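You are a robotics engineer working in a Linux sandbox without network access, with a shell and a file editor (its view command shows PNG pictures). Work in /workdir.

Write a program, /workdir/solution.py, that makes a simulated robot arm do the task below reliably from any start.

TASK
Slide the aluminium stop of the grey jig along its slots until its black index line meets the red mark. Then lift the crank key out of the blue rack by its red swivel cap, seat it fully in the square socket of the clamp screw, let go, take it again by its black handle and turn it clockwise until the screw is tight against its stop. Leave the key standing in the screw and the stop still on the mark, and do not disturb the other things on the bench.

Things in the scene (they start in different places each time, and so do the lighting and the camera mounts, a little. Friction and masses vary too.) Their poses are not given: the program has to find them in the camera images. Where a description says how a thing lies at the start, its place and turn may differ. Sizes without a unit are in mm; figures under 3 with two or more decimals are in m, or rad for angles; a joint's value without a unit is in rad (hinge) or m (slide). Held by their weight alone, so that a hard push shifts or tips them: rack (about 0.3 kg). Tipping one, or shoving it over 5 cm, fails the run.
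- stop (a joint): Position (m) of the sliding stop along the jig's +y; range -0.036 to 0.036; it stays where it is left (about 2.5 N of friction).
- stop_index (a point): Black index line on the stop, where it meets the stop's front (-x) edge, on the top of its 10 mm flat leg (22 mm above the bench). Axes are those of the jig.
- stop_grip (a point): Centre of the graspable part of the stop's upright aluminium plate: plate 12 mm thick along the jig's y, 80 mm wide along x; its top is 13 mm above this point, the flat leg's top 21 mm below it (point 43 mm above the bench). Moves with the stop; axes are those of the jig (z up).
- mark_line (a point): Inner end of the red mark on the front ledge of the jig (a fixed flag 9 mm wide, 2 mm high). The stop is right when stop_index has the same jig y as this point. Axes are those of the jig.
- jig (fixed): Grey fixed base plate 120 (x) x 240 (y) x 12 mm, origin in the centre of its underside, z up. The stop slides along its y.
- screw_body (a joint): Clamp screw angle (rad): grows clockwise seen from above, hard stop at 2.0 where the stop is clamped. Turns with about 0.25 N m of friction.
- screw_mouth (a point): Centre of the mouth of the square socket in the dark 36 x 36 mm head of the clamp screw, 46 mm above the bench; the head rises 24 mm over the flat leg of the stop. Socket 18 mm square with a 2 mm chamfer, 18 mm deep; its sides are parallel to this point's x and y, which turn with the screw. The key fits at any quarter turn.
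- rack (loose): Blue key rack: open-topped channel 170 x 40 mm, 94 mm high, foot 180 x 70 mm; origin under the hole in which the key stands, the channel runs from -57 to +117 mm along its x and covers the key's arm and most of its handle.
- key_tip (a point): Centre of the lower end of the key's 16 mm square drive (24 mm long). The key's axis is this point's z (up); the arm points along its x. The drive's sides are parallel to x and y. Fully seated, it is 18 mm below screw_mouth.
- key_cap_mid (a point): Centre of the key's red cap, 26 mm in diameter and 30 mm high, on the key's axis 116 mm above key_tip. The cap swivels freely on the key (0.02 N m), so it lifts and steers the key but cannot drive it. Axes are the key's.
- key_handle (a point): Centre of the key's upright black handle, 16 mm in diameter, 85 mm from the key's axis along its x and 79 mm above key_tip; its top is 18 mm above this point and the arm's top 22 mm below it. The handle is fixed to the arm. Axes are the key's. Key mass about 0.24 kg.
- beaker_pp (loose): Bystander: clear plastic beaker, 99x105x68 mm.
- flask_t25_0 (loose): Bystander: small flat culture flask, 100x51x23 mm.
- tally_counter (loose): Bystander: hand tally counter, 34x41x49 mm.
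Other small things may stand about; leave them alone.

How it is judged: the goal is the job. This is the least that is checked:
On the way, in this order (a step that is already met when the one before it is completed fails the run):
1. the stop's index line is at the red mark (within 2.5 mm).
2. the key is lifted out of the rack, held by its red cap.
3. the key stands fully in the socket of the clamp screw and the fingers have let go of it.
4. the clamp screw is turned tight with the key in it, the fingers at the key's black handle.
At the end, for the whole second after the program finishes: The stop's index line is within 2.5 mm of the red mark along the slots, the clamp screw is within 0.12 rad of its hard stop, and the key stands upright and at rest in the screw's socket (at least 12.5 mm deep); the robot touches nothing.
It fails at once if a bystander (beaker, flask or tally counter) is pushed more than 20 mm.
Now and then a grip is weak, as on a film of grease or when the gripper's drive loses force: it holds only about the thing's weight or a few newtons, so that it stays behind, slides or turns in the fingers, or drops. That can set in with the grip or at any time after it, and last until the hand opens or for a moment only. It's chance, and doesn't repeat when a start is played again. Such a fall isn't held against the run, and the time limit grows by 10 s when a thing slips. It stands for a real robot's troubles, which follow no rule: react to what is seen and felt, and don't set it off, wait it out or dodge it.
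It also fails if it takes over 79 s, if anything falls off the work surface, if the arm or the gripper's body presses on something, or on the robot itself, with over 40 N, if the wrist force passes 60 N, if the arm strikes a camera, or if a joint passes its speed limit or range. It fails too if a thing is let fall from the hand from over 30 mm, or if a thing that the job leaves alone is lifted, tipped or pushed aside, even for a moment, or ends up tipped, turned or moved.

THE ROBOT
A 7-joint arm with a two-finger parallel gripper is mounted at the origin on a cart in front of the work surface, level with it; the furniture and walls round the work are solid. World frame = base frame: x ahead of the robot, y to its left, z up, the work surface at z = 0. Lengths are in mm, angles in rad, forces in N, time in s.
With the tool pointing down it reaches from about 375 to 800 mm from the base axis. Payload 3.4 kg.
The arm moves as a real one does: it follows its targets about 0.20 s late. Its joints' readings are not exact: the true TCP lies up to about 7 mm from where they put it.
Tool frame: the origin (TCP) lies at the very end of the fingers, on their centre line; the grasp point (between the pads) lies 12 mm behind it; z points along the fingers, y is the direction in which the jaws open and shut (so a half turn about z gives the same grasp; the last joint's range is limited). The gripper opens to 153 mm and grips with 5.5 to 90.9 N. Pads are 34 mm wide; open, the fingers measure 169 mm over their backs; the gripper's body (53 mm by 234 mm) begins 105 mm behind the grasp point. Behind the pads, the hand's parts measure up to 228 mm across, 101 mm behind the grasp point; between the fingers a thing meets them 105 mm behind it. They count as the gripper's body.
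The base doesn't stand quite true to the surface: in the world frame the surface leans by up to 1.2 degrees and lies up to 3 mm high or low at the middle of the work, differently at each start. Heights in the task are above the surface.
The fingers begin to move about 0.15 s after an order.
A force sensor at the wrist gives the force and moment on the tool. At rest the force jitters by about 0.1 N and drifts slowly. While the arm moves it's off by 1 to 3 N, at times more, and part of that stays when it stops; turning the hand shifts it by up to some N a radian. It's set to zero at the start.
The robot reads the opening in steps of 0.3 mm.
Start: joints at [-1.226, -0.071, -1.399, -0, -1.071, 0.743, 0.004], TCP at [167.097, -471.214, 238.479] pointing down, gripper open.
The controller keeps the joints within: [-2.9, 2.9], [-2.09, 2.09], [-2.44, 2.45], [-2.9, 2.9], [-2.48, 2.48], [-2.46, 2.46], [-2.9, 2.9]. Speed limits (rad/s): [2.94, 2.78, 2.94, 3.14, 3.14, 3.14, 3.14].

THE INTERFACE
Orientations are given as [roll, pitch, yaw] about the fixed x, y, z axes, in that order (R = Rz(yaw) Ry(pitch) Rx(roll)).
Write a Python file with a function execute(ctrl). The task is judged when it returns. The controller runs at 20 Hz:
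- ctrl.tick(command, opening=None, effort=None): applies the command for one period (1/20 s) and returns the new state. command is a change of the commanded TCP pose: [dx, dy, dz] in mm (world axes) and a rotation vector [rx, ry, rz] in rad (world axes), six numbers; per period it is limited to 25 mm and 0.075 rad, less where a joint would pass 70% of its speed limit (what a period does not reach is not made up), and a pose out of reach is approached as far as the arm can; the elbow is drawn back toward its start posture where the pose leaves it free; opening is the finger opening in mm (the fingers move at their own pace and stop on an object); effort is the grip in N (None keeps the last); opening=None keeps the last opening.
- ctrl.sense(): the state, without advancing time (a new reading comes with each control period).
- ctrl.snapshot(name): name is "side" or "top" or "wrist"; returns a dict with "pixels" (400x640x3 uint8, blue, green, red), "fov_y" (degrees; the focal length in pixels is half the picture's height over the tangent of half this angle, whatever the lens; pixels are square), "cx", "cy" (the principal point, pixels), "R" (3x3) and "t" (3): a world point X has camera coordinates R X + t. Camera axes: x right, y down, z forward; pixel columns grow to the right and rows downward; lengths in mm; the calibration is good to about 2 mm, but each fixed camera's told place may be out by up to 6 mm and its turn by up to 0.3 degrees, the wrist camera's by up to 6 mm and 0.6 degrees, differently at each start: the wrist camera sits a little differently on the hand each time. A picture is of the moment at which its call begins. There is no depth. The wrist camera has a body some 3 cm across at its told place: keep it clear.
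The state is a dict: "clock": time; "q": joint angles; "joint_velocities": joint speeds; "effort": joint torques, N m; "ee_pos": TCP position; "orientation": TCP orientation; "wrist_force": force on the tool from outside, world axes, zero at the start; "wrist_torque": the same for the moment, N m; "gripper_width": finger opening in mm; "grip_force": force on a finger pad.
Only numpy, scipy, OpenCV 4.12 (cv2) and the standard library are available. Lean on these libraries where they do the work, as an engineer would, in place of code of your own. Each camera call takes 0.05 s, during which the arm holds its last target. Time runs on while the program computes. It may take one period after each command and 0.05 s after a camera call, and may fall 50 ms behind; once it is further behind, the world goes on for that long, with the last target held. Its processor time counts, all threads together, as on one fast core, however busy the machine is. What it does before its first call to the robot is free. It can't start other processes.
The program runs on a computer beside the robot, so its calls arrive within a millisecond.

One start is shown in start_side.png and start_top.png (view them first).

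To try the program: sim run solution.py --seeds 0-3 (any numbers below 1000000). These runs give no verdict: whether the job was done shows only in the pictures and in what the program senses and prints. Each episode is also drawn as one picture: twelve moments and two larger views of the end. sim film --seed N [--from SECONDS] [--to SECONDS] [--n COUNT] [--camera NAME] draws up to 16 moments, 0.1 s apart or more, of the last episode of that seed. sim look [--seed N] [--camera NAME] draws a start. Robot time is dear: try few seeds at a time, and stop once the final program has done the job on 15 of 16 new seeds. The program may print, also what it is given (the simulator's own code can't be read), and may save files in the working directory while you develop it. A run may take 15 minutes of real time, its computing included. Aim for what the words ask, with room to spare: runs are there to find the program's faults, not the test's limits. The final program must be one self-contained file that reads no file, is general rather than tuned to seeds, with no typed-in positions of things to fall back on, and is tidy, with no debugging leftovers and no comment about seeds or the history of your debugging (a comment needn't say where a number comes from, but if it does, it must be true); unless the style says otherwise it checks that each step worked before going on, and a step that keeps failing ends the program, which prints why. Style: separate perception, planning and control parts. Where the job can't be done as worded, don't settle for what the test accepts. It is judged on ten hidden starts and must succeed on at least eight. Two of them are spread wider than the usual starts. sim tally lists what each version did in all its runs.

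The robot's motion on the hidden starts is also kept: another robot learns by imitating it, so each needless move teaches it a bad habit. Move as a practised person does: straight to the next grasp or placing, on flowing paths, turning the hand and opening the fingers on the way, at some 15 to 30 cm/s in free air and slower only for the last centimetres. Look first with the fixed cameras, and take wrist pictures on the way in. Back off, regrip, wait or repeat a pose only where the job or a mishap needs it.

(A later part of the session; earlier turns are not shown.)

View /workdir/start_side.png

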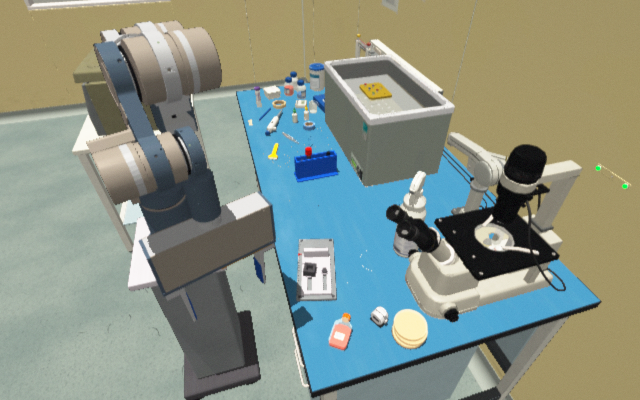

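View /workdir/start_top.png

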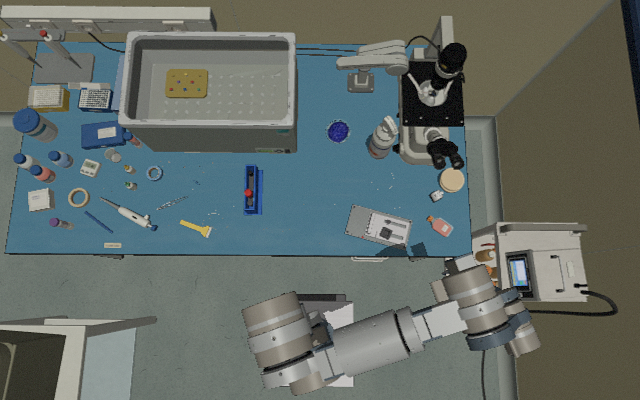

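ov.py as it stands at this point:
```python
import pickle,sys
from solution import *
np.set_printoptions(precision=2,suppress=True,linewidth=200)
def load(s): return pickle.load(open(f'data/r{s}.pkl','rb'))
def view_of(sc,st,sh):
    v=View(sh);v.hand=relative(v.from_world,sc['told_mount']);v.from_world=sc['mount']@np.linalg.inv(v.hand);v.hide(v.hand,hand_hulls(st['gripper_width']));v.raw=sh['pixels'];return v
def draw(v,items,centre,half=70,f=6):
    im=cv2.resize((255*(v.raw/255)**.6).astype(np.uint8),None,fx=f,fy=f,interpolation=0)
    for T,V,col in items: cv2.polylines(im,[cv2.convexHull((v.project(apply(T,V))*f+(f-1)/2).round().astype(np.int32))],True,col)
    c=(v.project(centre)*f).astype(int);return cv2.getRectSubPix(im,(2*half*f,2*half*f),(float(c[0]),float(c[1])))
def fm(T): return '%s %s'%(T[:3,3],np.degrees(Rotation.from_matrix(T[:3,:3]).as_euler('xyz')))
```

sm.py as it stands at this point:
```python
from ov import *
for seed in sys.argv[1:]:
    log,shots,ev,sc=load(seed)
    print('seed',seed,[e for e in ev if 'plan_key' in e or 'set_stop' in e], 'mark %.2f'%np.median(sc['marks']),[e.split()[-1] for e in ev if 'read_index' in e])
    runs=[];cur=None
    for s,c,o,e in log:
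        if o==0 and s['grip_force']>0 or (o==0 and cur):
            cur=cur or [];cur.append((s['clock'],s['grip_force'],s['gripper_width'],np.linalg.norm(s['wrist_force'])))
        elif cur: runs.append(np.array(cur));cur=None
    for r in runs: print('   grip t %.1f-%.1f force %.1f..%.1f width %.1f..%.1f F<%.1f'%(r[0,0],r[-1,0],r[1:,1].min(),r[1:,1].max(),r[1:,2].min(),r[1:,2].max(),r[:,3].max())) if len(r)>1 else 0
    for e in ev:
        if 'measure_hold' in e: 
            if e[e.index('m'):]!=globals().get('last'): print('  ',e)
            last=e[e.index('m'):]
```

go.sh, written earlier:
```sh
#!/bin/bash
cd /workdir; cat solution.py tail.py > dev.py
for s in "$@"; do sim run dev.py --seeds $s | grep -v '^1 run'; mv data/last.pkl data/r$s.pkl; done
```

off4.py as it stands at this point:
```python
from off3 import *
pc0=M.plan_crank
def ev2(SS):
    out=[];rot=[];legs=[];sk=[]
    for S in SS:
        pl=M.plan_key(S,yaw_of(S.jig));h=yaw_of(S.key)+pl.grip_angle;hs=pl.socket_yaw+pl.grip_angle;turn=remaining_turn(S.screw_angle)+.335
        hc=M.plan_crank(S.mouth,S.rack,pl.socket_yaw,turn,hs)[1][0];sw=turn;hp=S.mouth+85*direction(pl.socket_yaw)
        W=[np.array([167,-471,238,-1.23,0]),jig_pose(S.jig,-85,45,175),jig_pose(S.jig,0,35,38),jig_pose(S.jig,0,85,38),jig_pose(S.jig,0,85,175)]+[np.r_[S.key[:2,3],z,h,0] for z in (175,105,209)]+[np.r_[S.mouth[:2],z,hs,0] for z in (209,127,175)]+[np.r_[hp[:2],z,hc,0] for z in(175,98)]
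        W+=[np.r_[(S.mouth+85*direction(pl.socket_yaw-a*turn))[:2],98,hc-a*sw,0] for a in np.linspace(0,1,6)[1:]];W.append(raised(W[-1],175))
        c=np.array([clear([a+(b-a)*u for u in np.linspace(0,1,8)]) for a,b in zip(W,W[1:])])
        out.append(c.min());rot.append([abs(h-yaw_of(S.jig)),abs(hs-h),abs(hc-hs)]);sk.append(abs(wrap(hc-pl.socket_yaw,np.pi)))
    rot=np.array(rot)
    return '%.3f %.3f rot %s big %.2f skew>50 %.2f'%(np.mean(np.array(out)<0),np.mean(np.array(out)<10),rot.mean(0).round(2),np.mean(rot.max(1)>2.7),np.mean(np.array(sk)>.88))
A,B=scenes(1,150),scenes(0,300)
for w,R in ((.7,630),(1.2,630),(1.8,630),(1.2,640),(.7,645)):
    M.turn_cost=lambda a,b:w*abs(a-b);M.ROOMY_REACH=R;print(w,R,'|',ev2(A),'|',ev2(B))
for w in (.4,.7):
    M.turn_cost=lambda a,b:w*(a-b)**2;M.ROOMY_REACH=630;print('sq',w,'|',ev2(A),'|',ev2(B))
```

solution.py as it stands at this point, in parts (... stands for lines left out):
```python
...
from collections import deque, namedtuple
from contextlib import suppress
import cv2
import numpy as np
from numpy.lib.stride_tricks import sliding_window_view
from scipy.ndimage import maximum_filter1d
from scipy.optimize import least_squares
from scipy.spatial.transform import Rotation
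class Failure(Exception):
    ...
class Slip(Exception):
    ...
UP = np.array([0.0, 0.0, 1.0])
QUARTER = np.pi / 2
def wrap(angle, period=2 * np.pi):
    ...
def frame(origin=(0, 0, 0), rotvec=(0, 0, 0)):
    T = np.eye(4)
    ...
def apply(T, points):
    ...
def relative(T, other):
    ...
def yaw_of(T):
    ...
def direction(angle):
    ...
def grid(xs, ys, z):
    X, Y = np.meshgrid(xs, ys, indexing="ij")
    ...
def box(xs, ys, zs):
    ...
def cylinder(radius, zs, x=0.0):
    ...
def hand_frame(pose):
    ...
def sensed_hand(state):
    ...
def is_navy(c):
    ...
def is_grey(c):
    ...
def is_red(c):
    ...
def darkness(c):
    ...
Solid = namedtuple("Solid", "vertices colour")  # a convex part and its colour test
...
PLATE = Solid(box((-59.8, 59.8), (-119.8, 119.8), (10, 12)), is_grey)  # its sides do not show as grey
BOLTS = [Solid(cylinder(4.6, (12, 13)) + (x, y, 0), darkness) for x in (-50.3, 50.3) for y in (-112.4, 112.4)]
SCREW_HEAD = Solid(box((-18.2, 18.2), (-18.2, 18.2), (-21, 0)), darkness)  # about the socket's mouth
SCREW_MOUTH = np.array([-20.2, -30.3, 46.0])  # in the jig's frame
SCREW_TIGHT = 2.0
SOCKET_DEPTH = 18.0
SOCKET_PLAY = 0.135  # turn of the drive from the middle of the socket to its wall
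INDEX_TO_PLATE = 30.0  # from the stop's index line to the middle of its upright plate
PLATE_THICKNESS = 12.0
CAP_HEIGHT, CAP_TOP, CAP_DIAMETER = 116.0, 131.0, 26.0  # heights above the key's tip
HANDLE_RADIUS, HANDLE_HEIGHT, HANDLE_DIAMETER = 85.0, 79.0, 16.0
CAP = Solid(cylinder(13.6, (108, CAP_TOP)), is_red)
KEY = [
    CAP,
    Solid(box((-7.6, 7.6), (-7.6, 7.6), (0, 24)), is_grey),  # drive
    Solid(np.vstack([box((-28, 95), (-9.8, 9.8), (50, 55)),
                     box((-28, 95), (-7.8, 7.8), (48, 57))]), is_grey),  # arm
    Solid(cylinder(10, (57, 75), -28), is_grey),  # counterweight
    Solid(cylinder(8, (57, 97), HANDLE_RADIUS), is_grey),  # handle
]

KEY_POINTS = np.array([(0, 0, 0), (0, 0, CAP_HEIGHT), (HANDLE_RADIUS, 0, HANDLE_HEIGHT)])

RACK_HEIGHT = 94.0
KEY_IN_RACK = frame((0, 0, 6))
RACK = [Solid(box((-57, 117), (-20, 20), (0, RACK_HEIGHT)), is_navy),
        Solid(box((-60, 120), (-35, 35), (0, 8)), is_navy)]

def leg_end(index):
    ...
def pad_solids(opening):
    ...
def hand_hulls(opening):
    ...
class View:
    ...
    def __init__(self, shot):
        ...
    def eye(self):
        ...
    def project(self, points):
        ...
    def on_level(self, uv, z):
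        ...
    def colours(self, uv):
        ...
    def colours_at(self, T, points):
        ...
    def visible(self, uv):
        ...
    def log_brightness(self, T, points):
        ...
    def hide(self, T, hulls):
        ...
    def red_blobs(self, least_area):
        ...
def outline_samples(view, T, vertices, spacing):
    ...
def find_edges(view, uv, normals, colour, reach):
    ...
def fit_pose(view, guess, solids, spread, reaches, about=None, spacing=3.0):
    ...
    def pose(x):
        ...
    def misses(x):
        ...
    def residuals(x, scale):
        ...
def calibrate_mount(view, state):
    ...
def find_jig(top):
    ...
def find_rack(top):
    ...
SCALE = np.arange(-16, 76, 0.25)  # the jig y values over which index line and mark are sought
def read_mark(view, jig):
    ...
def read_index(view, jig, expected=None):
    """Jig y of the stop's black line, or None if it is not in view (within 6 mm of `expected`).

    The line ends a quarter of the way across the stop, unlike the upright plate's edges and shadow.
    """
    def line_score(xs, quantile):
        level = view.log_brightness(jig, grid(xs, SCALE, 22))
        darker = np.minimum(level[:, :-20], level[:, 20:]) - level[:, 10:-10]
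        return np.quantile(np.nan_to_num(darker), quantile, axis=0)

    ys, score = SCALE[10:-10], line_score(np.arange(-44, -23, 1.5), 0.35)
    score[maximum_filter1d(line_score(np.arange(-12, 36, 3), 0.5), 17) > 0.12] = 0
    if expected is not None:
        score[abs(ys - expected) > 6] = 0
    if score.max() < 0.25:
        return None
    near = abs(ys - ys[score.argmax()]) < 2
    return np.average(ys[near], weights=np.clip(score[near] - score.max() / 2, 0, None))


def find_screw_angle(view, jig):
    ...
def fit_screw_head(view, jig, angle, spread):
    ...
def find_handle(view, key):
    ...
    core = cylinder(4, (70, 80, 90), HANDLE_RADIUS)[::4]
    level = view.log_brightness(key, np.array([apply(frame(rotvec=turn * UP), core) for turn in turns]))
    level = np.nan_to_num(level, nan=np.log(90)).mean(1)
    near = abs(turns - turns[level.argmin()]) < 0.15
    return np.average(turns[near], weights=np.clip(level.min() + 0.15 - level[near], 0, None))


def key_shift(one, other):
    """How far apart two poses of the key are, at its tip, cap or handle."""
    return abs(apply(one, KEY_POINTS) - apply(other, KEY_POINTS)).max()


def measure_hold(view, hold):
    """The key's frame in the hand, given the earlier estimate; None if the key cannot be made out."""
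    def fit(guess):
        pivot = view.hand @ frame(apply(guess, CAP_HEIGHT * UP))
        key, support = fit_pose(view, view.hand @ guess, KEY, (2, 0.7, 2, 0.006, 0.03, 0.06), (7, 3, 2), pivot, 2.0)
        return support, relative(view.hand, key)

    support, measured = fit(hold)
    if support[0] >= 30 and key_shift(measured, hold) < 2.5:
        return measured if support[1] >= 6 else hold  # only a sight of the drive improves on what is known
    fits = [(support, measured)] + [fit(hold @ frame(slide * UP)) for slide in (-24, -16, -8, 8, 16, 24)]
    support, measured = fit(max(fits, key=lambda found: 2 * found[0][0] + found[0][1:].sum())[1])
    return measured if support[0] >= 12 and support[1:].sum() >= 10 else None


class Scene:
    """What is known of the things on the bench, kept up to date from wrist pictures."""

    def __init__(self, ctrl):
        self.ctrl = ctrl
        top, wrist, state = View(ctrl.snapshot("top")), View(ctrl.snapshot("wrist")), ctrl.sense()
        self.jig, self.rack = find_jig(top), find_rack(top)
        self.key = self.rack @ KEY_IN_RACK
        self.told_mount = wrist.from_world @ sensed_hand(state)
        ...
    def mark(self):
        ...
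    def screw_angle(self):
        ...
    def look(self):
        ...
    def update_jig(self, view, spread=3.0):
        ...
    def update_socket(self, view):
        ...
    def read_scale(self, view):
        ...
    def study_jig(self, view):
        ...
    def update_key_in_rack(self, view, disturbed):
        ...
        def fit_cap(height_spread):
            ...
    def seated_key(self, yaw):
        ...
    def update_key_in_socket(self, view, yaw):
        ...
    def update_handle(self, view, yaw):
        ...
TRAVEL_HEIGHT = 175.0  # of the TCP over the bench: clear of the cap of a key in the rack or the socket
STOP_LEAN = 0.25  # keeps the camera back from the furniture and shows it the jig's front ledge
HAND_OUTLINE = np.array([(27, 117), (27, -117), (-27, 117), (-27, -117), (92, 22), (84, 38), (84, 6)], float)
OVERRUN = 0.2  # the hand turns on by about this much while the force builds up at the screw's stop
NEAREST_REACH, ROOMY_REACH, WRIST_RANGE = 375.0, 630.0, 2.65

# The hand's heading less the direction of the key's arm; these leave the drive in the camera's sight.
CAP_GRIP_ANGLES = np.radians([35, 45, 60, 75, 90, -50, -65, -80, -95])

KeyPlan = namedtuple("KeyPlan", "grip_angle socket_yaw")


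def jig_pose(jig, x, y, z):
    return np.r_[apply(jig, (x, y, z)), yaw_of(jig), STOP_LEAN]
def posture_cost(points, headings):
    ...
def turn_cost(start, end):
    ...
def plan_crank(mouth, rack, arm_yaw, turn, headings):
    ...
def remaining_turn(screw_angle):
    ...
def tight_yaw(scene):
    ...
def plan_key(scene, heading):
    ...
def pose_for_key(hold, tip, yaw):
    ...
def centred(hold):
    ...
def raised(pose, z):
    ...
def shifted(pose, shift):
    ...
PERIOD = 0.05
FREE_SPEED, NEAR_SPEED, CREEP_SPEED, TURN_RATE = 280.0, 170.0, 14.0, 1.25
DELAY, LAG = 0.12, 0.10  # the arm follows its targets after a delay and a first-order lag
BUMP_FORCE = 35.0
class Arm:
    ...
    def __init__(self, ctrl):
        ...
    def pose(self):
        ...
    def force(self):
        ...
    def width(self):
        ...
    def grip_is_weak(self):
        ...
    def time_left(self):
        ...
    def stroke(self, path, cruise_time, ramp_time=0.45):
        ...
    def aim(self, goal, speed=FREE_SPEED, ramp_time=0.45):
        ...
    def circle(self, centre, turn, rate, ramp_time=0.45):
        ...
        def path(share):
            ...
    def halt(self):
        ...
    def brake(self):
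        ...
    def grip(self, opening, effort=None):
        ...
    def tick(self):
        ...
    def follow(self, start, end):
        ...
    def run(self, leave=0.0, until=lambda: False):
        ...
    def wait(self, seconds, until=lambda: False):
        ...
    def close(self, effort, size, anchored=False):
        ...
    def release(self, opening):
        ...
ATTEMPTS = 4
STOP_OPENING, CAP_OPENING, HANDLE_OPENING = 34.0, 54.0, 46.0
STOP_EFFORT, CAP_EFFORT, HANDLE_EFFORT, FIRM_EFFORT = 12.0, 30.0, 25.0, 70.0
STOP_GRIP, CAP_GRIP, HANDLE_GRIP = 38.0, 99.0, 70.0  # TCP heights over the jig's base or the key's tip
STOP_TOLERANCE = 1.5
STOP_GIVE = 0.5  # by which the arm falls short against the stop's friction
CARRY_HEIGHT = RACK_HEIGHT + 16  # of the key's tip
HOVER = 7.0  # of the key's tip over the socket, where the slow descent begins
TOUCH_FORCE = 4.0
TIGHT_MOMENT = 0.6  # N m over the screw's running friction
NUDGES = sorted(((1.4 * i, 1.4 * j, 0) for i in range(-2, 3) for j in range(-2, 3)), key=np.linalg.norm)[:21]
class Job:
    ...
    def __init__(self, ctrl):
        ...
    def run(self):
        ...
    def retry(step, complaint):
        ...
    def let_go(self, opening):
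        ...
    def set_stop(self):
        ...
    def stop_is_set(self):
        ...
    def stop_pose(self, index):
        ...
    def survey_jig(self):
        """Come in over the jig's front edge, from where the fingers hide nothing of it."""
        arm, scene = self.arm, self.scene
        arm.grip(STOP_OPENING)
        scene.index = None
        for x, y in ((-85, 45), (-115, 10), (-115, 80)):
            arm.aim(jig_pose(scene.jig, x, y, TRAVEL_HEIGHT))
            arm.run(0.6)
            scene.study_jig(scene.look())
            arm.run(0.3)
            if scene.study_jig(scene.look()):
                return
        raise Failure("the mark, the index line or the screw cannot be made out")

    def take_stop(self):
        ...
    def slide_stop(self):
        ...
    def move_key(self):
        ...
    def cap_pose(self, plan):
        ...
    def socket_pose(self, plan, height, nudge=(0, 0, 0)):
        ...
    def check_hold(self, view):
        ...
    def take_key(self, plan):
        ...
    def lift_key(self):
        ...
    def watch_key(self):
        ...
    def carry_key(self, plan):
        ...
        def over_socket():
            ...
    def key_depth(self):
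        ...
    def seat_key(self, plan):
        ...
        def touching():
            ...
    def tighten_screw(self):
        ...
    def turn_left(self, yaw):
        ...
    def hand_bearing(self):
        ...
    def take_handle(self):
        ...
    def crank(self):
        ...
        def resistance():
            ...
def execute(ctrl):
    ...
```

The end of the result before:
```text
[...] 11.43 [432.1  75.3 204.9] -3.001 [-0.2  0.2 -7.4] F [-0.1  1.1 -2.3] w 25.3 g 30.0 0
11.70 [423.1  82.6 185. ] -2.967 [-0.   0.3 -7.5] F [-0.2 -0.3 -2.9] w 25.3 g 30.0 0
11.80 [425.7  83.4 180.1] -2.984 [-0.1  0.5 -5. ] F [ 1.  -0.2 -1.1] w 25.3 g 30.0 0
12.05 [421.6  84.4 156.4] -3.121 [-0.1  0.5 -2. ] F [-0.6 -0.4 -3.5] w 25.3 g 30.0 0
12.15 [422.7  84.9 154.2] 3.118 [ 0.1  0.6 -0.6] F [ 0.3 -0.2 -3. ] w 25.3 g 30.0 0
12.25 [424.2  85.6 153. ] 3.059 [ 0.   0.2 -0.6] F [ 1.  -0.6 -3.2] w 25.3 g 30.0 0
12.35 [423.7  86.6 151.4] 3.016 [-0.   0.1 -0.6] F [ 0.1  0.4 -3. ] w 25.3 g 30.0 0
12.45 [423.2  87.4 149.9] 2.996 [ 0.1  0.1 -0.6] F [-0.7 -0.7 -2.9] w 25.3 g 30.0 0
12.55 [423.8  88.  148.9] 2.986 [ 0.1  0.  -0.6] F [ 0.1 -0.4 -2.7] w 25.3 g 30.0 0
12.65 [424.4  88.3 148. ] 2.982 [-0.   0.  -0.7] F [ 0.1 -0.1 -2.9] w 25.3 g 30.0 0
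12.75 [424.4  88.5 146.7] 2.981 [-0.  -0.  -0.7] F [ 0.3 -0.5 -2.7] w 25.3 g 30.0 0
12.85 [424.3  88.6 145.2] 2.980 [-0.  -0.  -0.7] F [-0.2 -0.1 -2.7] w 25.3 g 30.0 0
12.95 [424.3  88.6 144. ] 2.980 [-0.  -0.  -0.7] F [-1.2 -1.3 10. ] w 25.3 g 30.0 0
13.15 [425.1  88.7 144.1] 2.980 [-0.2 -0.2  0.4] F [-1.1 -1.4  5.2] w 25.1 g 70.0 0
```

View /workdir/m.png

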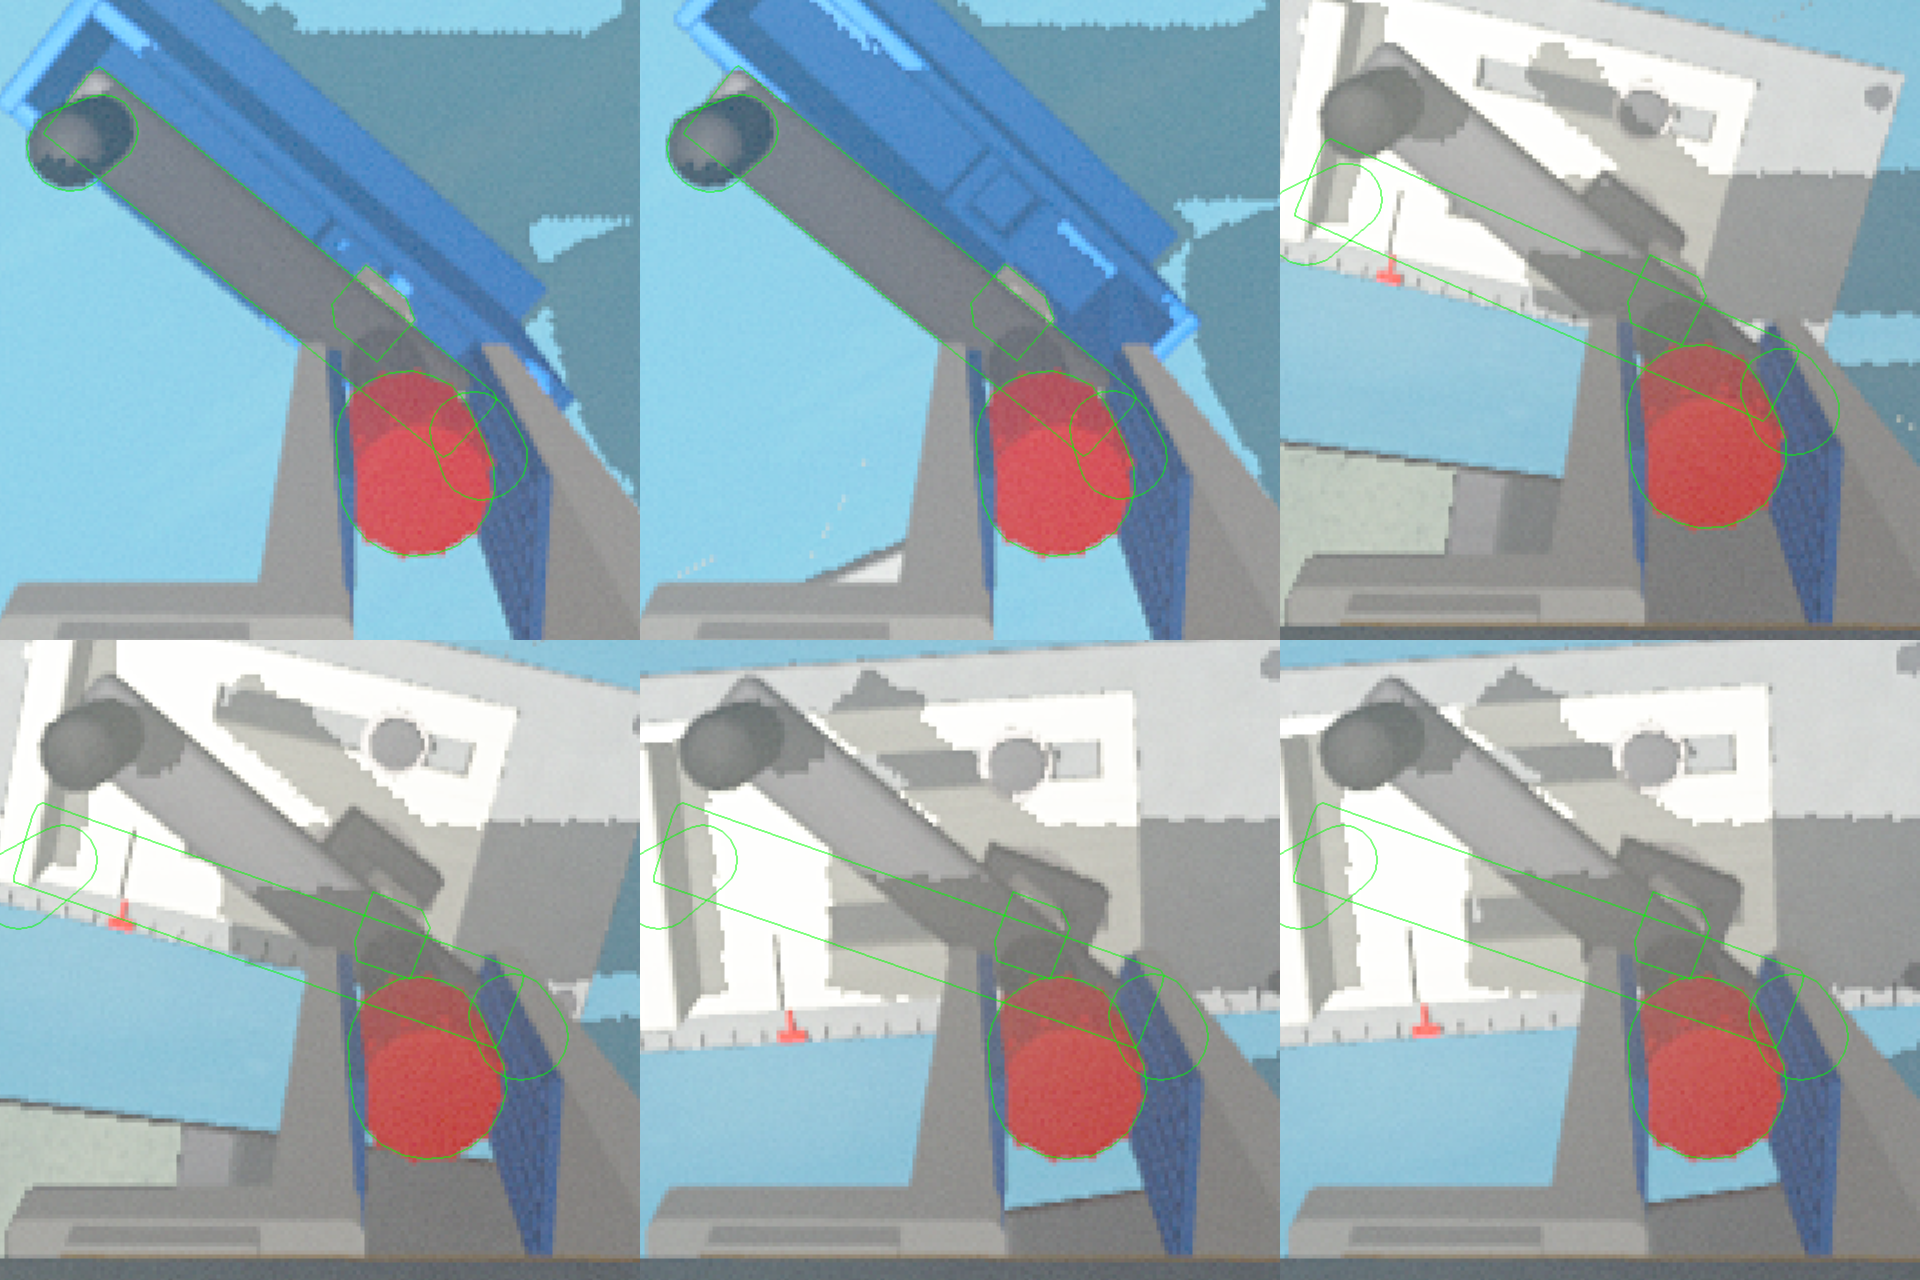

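```bash
cd /workdir && export OMP_NUM_THREADS=1 OPENBLAS_NUM_THREADS=1; python - <<'E'
s=open('solution.py').read()
a=s.index("def measure_hold");b=s.index("class Scene")
s=s[:a]+'''def measure_hold(view, hold):
    """The key's frame in the hand, given the earlier estimate; None if the key cannot be made out."""
    def fit(guess, freedom=1.0, reaches=(7, 3, 2)):
        pivot = view.hand @ frame(apply(guess, CAP_HEIGHT * UP))
        spread = freedom * np.array([2, 0.5, 2, 0.004, 0.03, 0.04])
        key, support = fit_pose(view, view.hand @ guess, KEY, spread, reaches, pivot, 2.0)
        return Fit(relative(view.hand, key), support[0], support[1], support[0] + support.sum())

    unmoved, near = fit(hold, 0.02, (2,)), fit(hold)
    if near.cap >= 30 and key_shift(near.hold, hold) < 2.5:
        return near.hold if near.drive >= 6 else hold  # only a sight of the drive improves on what is known
    slid = [fit(hold @ frame(slide * UP), reaches=(6, 3)) for slide in (-22, -11, 11, 22)]
    moved = fit(max([near, *slid], key=lambda found: found.score).hold)
    if moved.cap >= 12 and moved.score > unmoved.score + 30:
        return moved.hold
    return hold if unmoved.cap >= 25 else None


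'''+s[b:]
s=s.replace("def key_shift(",'''Fit = namedtuple("Fit", "hold cap drive score")  # a pose of the key, and how much of its outline agrees


def key_shift(''')
a=s.index("KEY = [");b=s.index("KEY_POINTS")
s=s[:a]+'''ARM = np.vstack([box((-28, 95), (-9.8, 9.8), (50, 55)), box((-28, 95), (-7.8, 7.8), (48, 57))])
HANDLE = cylinder(8, (57, 97), HANDLE_RADIUS)
KEY = [
    CAP,
    Solid(box((-7.6, 7.6), (-7.6, 7.6), (0, 24)), is_grey),  # drive
    Solid(cylinder(10, (57, 75), -28), is_grey),  # counterweight
    Solid(ARM, is_grey), Solid(HANDLE, is_grey),  # as they show against the bench and the rack
    Solid(ARM, darkness), Solid(HANDLE, darkness),  # as they show against the jig
]
'''+s[b:]
open('solution.py','w').write(s)
E
cat > mh.py <<'E'
from ov import *
import solution as M,time
rng=np.random.default_rng(0);T=[];res={}
for s in (100,105,108,7,8,11,0,1,2,3,4,5,6,9,10):
    log,shots,ev,sc=load(s)
    held=[x for x in shots if x[0]=='wrist' and 24<x[1]['gripper_width']<26.5 and x[1]['grip_force']>20]
    tc=held[0][1]['clock'];s0=[l[0] for l in log if l[0]['clock']<tc and l[0]['grip_force']<15][-1];s0=[l[0] for l in log if l[0]['clock']>s0['clock']][0]
    S=Scene.__new__(Scene);S.jig=sc['jig'];S.rack=sc['rack'];x=[x for x in shots if x[1]['clock']<s0['clock']][-1];S.update_key_in_rack(view_of(sc,x[1],x[2]),False)
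    hold=centred(relative(sensed_hand(s0),S.key));print(s,'prior',fm(hold))
    last=None
    for i,(n,st,sh) in enumerate(held[:6]):
        v=view_of(sc,st,sh);t=time.process_time();h=M.measure_hold(v,hold);T.append(time.process_time()-t)
        if h is not hold: print('    ',i,None if h is None else fm(h))
        hold=hold if h is None else h
        if len(sys.argv)>1 and i>0:
          for nm,P in (('s10',frame((0,0,10))),('s-10',frame((0,0,-10))),('s20',frame((0,0,20))),('tilt',frame((0,0,116),(0,.06,0))@frame((0,0,-116))),('yaw',frame(rotvec=(0,0,.15)))):
            g=hold@P if nm!='tilt' else frame(apply(hold,116*UP),(0,.06,0))@frame(-apply(hold,116*UP))@hold
            h=M.measure_hold(v,g);res.setdefault(nm,[]).append(99 if h is None else key_shift(h,hold))
    seat=[l[0] for l in log if 24<l[0]['gripper_width']<26.5 and l[0]['grip_force']>20][-1]
    print('     seated tip miss in hand frame',(apply(np.linalg.inv(sensed_hand(seat)),sc['mouth']-18*UP)-hold[:3,3]))
print('time',np.mean(T),max(T))
for k,r in res.items(): print(k,np.percentile(r,[50,75,90,100]).round(1))
E
python mh.py 1
```

```text
100 prior [  -2.54    0.   -102.37] [ 0.5   0.42 50.12]
     0 [  -3.47   -0.5  -100.88] [ 0.93  1.05 50.44]
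     1 [  -4.32   -0.19 -100.2 ] [ 1.43  1.36 50.38]
     seated tip miss in hand frame [ 1.23 -1.95 -1.88]
105 prior [  -1.9     0.   -100.89] [ 0.49  0.41 50.05]
     4 [  -3.48   -0.75 -103.19] [ 0.45  0.94 49.83]
     seated tip miss in hand frame [-0.13 -0.5   0.74]
108 prior [  -1.22    0.   -100.21] [ 0.26  0.22 50.01]
     0 [ -1.36   0.8  -99.8 ] [ 0.72  0.18 50.1 ]
     1 [ -1.15   1.08 -99.82] [ 0.76  0.01 50.15]
     seated tip miss in hand frame [ -6.61  -5.76 -17.46]
7 prior [  -0.57    0.   -100.82] [  0.21  -0.12 -60.12]
     0 [ -0.97   0.08 -99.63] [ -0.31   0.18 -60.25]
     1 [ -0.75   0.28 -99.62] [ -0.16   0.18 -60.2 ]
     seated tip miss in hand frame [-0.29  0.02 -0.28]
8 prior [  -0.52    0.   -101.06] [ -0.18   0.05 -74.73]
     0 [  -2.84    0.61 -100.66] [ -1.5    0.66 -75.  ]
     1 [  -2.68    0.74 -100.58] [ -1.41   0.72 -75.03]
     seated tip miss in hand frame [-0.77 -0.35 -0.25]
11 prior [  -0.41   -0.   -101.19] [-0.   -0.   80.02]
     0 [ -1.26  -0.58 -99.95] [ 0.32  0.36 79.96]
     1 [ -1.37  -0.77 -99.78] [ 0.42  0.5  80.04]
     seated tip miss in hand frame [ 0.61  0.02 -0.92]
0 prior [   0.82    0.   -101.86] [ -0.08   0.11 -34.88]
     0 [  -1.43    1.08 -104.79] [ -0.29   0.86 -35.13]
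     1 [  -1.24    1.29 -104.95] [ -0.09   0.78 -35.04]
     seated tip miss in hand frame [-0.92 -0.15  2.23]
1 prior [  -0.52    0.   -104.64] [ -0.08   0.11 -34.67]
     0 [  -4.84    0.07 -105.56] [ -1.3    1.85 -35.18]
     1 [  -4.55   -0.07 -105.91] [ -1.14   1.66 -34.97]
     seated tip miss in hand frame [-0.18  0.69  2.14]
2 prior [   0.56   -0.   -100.37] [ -0.15   0.21 -34.84]
     0 [  -1.28    1.84 -105.23] [  0.29   1.06 -35.14]
     1 [  -1.55    1.7  -105.5 ] [  0.25   1.17 -35.05]
     seated tip miss in hand frame [-0.05 -0.77  1.83]
3 prior [  -0.43    0.   -104.57] [  0.08  -0.05 -60.11]
     0 [  -1.01   -0.78 -104.44] [ -0.6   -0.19 -60.22]
     1 [  -0.91   -0.77 -104.41] [ -0.61  -0.24 -60.19]
     seated tip miss in hand frame [-0.57  0.09  0.23]
4 prior [  -0.53    0.   -107.71] [ -0.05   0.   -89.71]
     0 [  -2.35    1.11 -106.72] [ -1.18   0.47 -90.04]
     1 [  -2.3     1.38 -106.45] [ -1.2    0.65 -90.11]
     seated tip miss in hand frame [-0.71 -0.24  0.18]
5 prior [  -1.45    0.   -109.8 ] [  0.16  -0.09 -59.93]
     0 [  -1.48    0.59 -105.28] [ -0.57   0.43 -60.13]
     1 [  -1.84    0.81 -105.43] [ -0.62   0.64 -60.08]
     seated tip miss in hand frame [-0.58 -0.12  0.15]
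6 prior [  -0.75    0.   -106.57] [ -0.17   0.   -89.76]
     0 [  -1.58    1.46 -106.16] [ -0.72   0.56 -90.03]
     1 [  -1.65    1.72 -106.05] [ -0.77   0.75 -90.02]
     seated tip miss in hand frame [-0.3  -0.24 -0.01]
9 prior [  -1.14   -0.   -104.67] [ -0.23   0.33 -34.74]
     0 [  -4.22    0.66 -104.51] [ -1.11   1.75 -35.31]
     1 [  -4.11    0.09 -104.95] [ -1.14   1.55 -34.93]
     seated tip miss in hand frame [-0.41  0.44 -0.21]
10 prior [   1.37    0.   -102.63] [  0.09  -0.09 -44.77]
     0 [  -1.42    1.67 -105.3 ] [ -0.16   1.05 -45.14]
     1 [  -1.58    1.81 -105.04] [ -0.21   1.17 -45.15]
     seated tip miss in hand frame [ 1.05 -1.4   0.21]
time 0.02387659129411776 0.07571442600000111
s10 [0.4 0.9 1.3 2.8]
s-10 [0.6 0.9 1.2 2.8]
s20 [0.5 0.9 1.2 2.8]
tilt [0.5 0.9 1.2 2.8]
yaw [ 0.5  1.1  1.5 10.9]
```

```bash
cd /workdir && export OMP_NUM_THREADS=1 OPENBLAS_NUM_THREADS=1; python - <<'E'
s=open('solution.py').read()
def rep(a,b):
    global s
    assert s.count(a)==1,a
    s=s.replace(a,b)
rep("[35, 45, 60, 75, 90, -50, -65, -80, -95]","[60, 75, 90, 100, -70, -80, -90, -100]")
rep('''            arm.run(0.3)
            if scene.study_jig(scene.look()):
                return
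''','''            for leave in (0.3, 0.05, -0.25):  # the thin index line blurs until the hand slows down
                arm.run(leave)
                if scene.study_jig(scene.look()):
                    return
''')
open('solution.py','w').write(s)
s=open('off4.py').read();s=s[:s.index("for w,R in")]+"print(ev2(A),'|',ev2(B))\n";open('off4.py','w').write(s)
E
python off4.py; python - <<'E'
from ov import *
for s in (100,105,7,8,11,3,4,5,6,9,10):
    log,shots,ev,sc=load(s);t=float([e for e in ev if 'seat_key' in e][-1].split()[0]);yaw=float([e for e in ev if 'plan_key' in e][-1].split()[-1])
    x=[x for x in shots if x[1]['clock']>t and x[1]['gripper_width']>30][0];S=Scene.__new__(Scene);S.mouth=sc['mouth']
    ok=S.update_key_in_socket(view_of(sc,x[1],x[2]),yaw);print(s,ok,fm(relative(S.seated_key(yaw),S.key)) if ok else '')
E
```

```text
0.020 0.067 rot [1.42 2.28 0.41] big 0.22 skew>50 0.85 | 0.003 0.030 rot [1.22 1.72 0.82] big 0.11 skew>50 0.31
100 True [0.14 0.54 3.34] [-0.19  0.84 -0.29]
105 True [-0.78  0.25  0.98] [-0.16  1.73 -0.12]
7 True [ 0.22 -1.63 -0.15] [-1.4   3.3  -0.05]
8 True [ 0.48 -0.75  0.02] [-1.27 -0.38  0.19]
11 True [0.65 0.61 1.08] [ 0.95 -0.54 -0.23]
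3 True [ 0.22 -0.81 -0.78] [-0.43  2.71 -0.35]
4 True [-0.27 -0.02  0.69] [-0.99 -0.1   0.36]
5 True [ 0.29 -0.77 -0.1 ] [-0.75  1.96  0.57]
6 True [0.1  0.24 0.23] [-1.02 -0.3   0.19]
9 True [-0.82  0.17  0.68] [-0.44  2.56  0.4 ]
10 True [-0.68 -0.82 -1.  ] [-1.18  0.17  0.3 ]
```

```bash
cd /workdir && ./go.sh 100 108; python sm.py 100 108
```

```text
seed 100: ran (23.74 s, 0.09 s of it while the program computed)
  peaks (forces smoothed over 0.04 s; joint_speed as a share of its limit): {'wrist_N': 17.94, 'joint_speed': 0.43}
  printed:
    15.64 touch depth 16.8
    Done: the stop is on the mark and the screw is tight.
    index-mark 0.53  screw0 0.45 screw 2.006 (n=21) handle left 0.05
seed 100 drawn, picture: /workdir/pics/film_56_100.png
seed 108: ran (21.23 s, 0.08 s of it while the program computed)
  peaks (forces smoothed over 0.04 s; joint_speed as a share of its limit): {'wrist_N': 12.52, 'joint_speed': 0.39}
  printed:
    13.48 touch depth 17.9
    Done: the stop is on the mark and the screw is tight.
    index-mark 0.56  screw0 0.42 screw 2.010 (n=46) handle left 0.04
seed 108 drawn, picture: /workdir/pics/film_57_108.png
seed 100 ['7.59 set_stop -> True', '7.59 plan_key -> -1.22 -0.73'] mark 61.77 ['None', 'None', 'None', '3.69', '3.71', 'None', '62.29']
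   grip t 5.6-6.7 force 12.0..12.1 width 12.1..12.1 F<13.5
   grip t 10.9-15.6 force 29.9..29.9 width 25.3..25.3 F<19.2
   grip t 18.9-21.3 force 25.0..25.3 width 15.3..15.6 F<17.8
   11.74 measure_hold -> [  -3.3   -1.  -100.6] [ 1.1  1.  70.3]
   12.19 measure_hold -> [  -3.5   -1.3 -100.4] [ 1.1  1.2 70.3]
seed 108 ['6.48 set_stop -> True', '6.48 plan_key -> -1.22 1.05'] mark 46.17 ['-0.23', '-0.40', '-0.72', '-0.11', '46.74']
   grip t 4.6-5.6 force 12.0..12.0 width 12.1..12.1 F<13.5
   grip t 9.2-13.4 force 30.0..30.0 width 25.3..25.3 F<13.1
   grip t 16.3-18.8 force 25.0..25.2 width 15.3..15.6 F<9.7
   10.03 measure_hold -> [ -1.4   0.6 -99.8] [ 0.7  0.1 70.1]
   10.48 measure_hold -> [  -2.     0.9 -100.1] [ 0.9 -0.  69.8]
```

```bash
cd /workdir && python - <<'E'
from ov import *
import inspect,solution as M
src=inspect.getsource(M.read_index).replace("    if score.max() < 0.25:","    k=score.argmax();return '%.1f:%.2f/%.2f'%(ys[k],score[k],score[abs(ys-ys[k])>4].max())\n    if 0:")
exec(src,M.__dict__)
for s in (100,105,108,11,7,8,3,5,6,9,10,2,4):
    log,shots,ev,sc=load(s);t=float([e for e in ev if 'take_stop' in e or 'set_stop' in e][0].split()[0])
    S=Scene.__new__(Scene);S.jig=find_jig(View(shots[0][2]));S.screw_angles=[];S.index=None;o=[]
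    for n,st,sh in [x for x in shots[2:] if x[1]['clock']<t][:6]:
        v=view_of(sc,st,sh);S.update_jig(v,10.);o.append(M.read_index(v,S.jig))
    print(s,o)
E
```

```text
100 ['4.0:0.02/0.01', '30.8:0.09/0.01', '4.2:0.12/0.01', '3.2:0.73/0.01', '3.0:0.54/0.06', '45.0:0.02/0.00']
105 ['4.8:0.25/-0.00', '4.2:0.27/0.00', '3.2:0.90/0.00', '3.5:1.03/0.00']
108 ['-0.2:0.37/0.01', '-0.8:0.39/0.01', '-0.8:0.47/0.00', '-0.5:0.53/0.00']
11 ['8.8:0.10/0.01', '7.5:0.11/0.00', '7.2:0.11/0.00', '4.2:0.35/0.03', '3.5:0.46/0.03', '30.2:0.01/0.00']
7 ['9.0:0.74/0.03', '9.0:0.64/0.01', '8.2:0.79/0.00', '14.0:0.00/0.00']
8 ['5.5:0.26/0.01', '5.5:0.27/0.02', '5.5:0.49/0.00', '72.8:0.00/0.00']
3 ['6.5:0.59/0.03', '6.5:0.49/0.01', '6.2:0.50/0.09', '7.2:0.09/0.00', '40.8:0.94/0.00']
5 ['4.0:0.49/0.00', '4.0:0.46/0.00', '4.2:0.46/0.01', '3.8:0.51/0.00', '49.5:1.27/0.00']
6 ['-0.2:0.62/0.03', '-0.8:0.57/0.00', '-1.0:0.95/0.00', '-1.0:0.49/0.00', '28.8:1.02/0.01']
9 ['8.0:0.20/0.01', '7.5:0.25/0.00', '6.8:0.64/0.00', '33.5:0.00/0.00', '43.2:0.75/0.02']
10 ['8.8:0.68/0.04', '8.8:0.59/0.00', '8.0:0.71/0.00', '-9.2:0.00/0.00', '56.2:1.43/0.00']
2 ['7.2:0.26/0.01', '6.5:0.33/0.00', '6.8:0.58/0.00', '47.0:0.19/0.17', '46.0:1.20/0.01']
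4 ['11.8:0.65/0.02', '11.5:0.64/0.01', '10.5:0.86/0.08', '40.0:0.00/0.00', '59.0:0.90/0.00']
```

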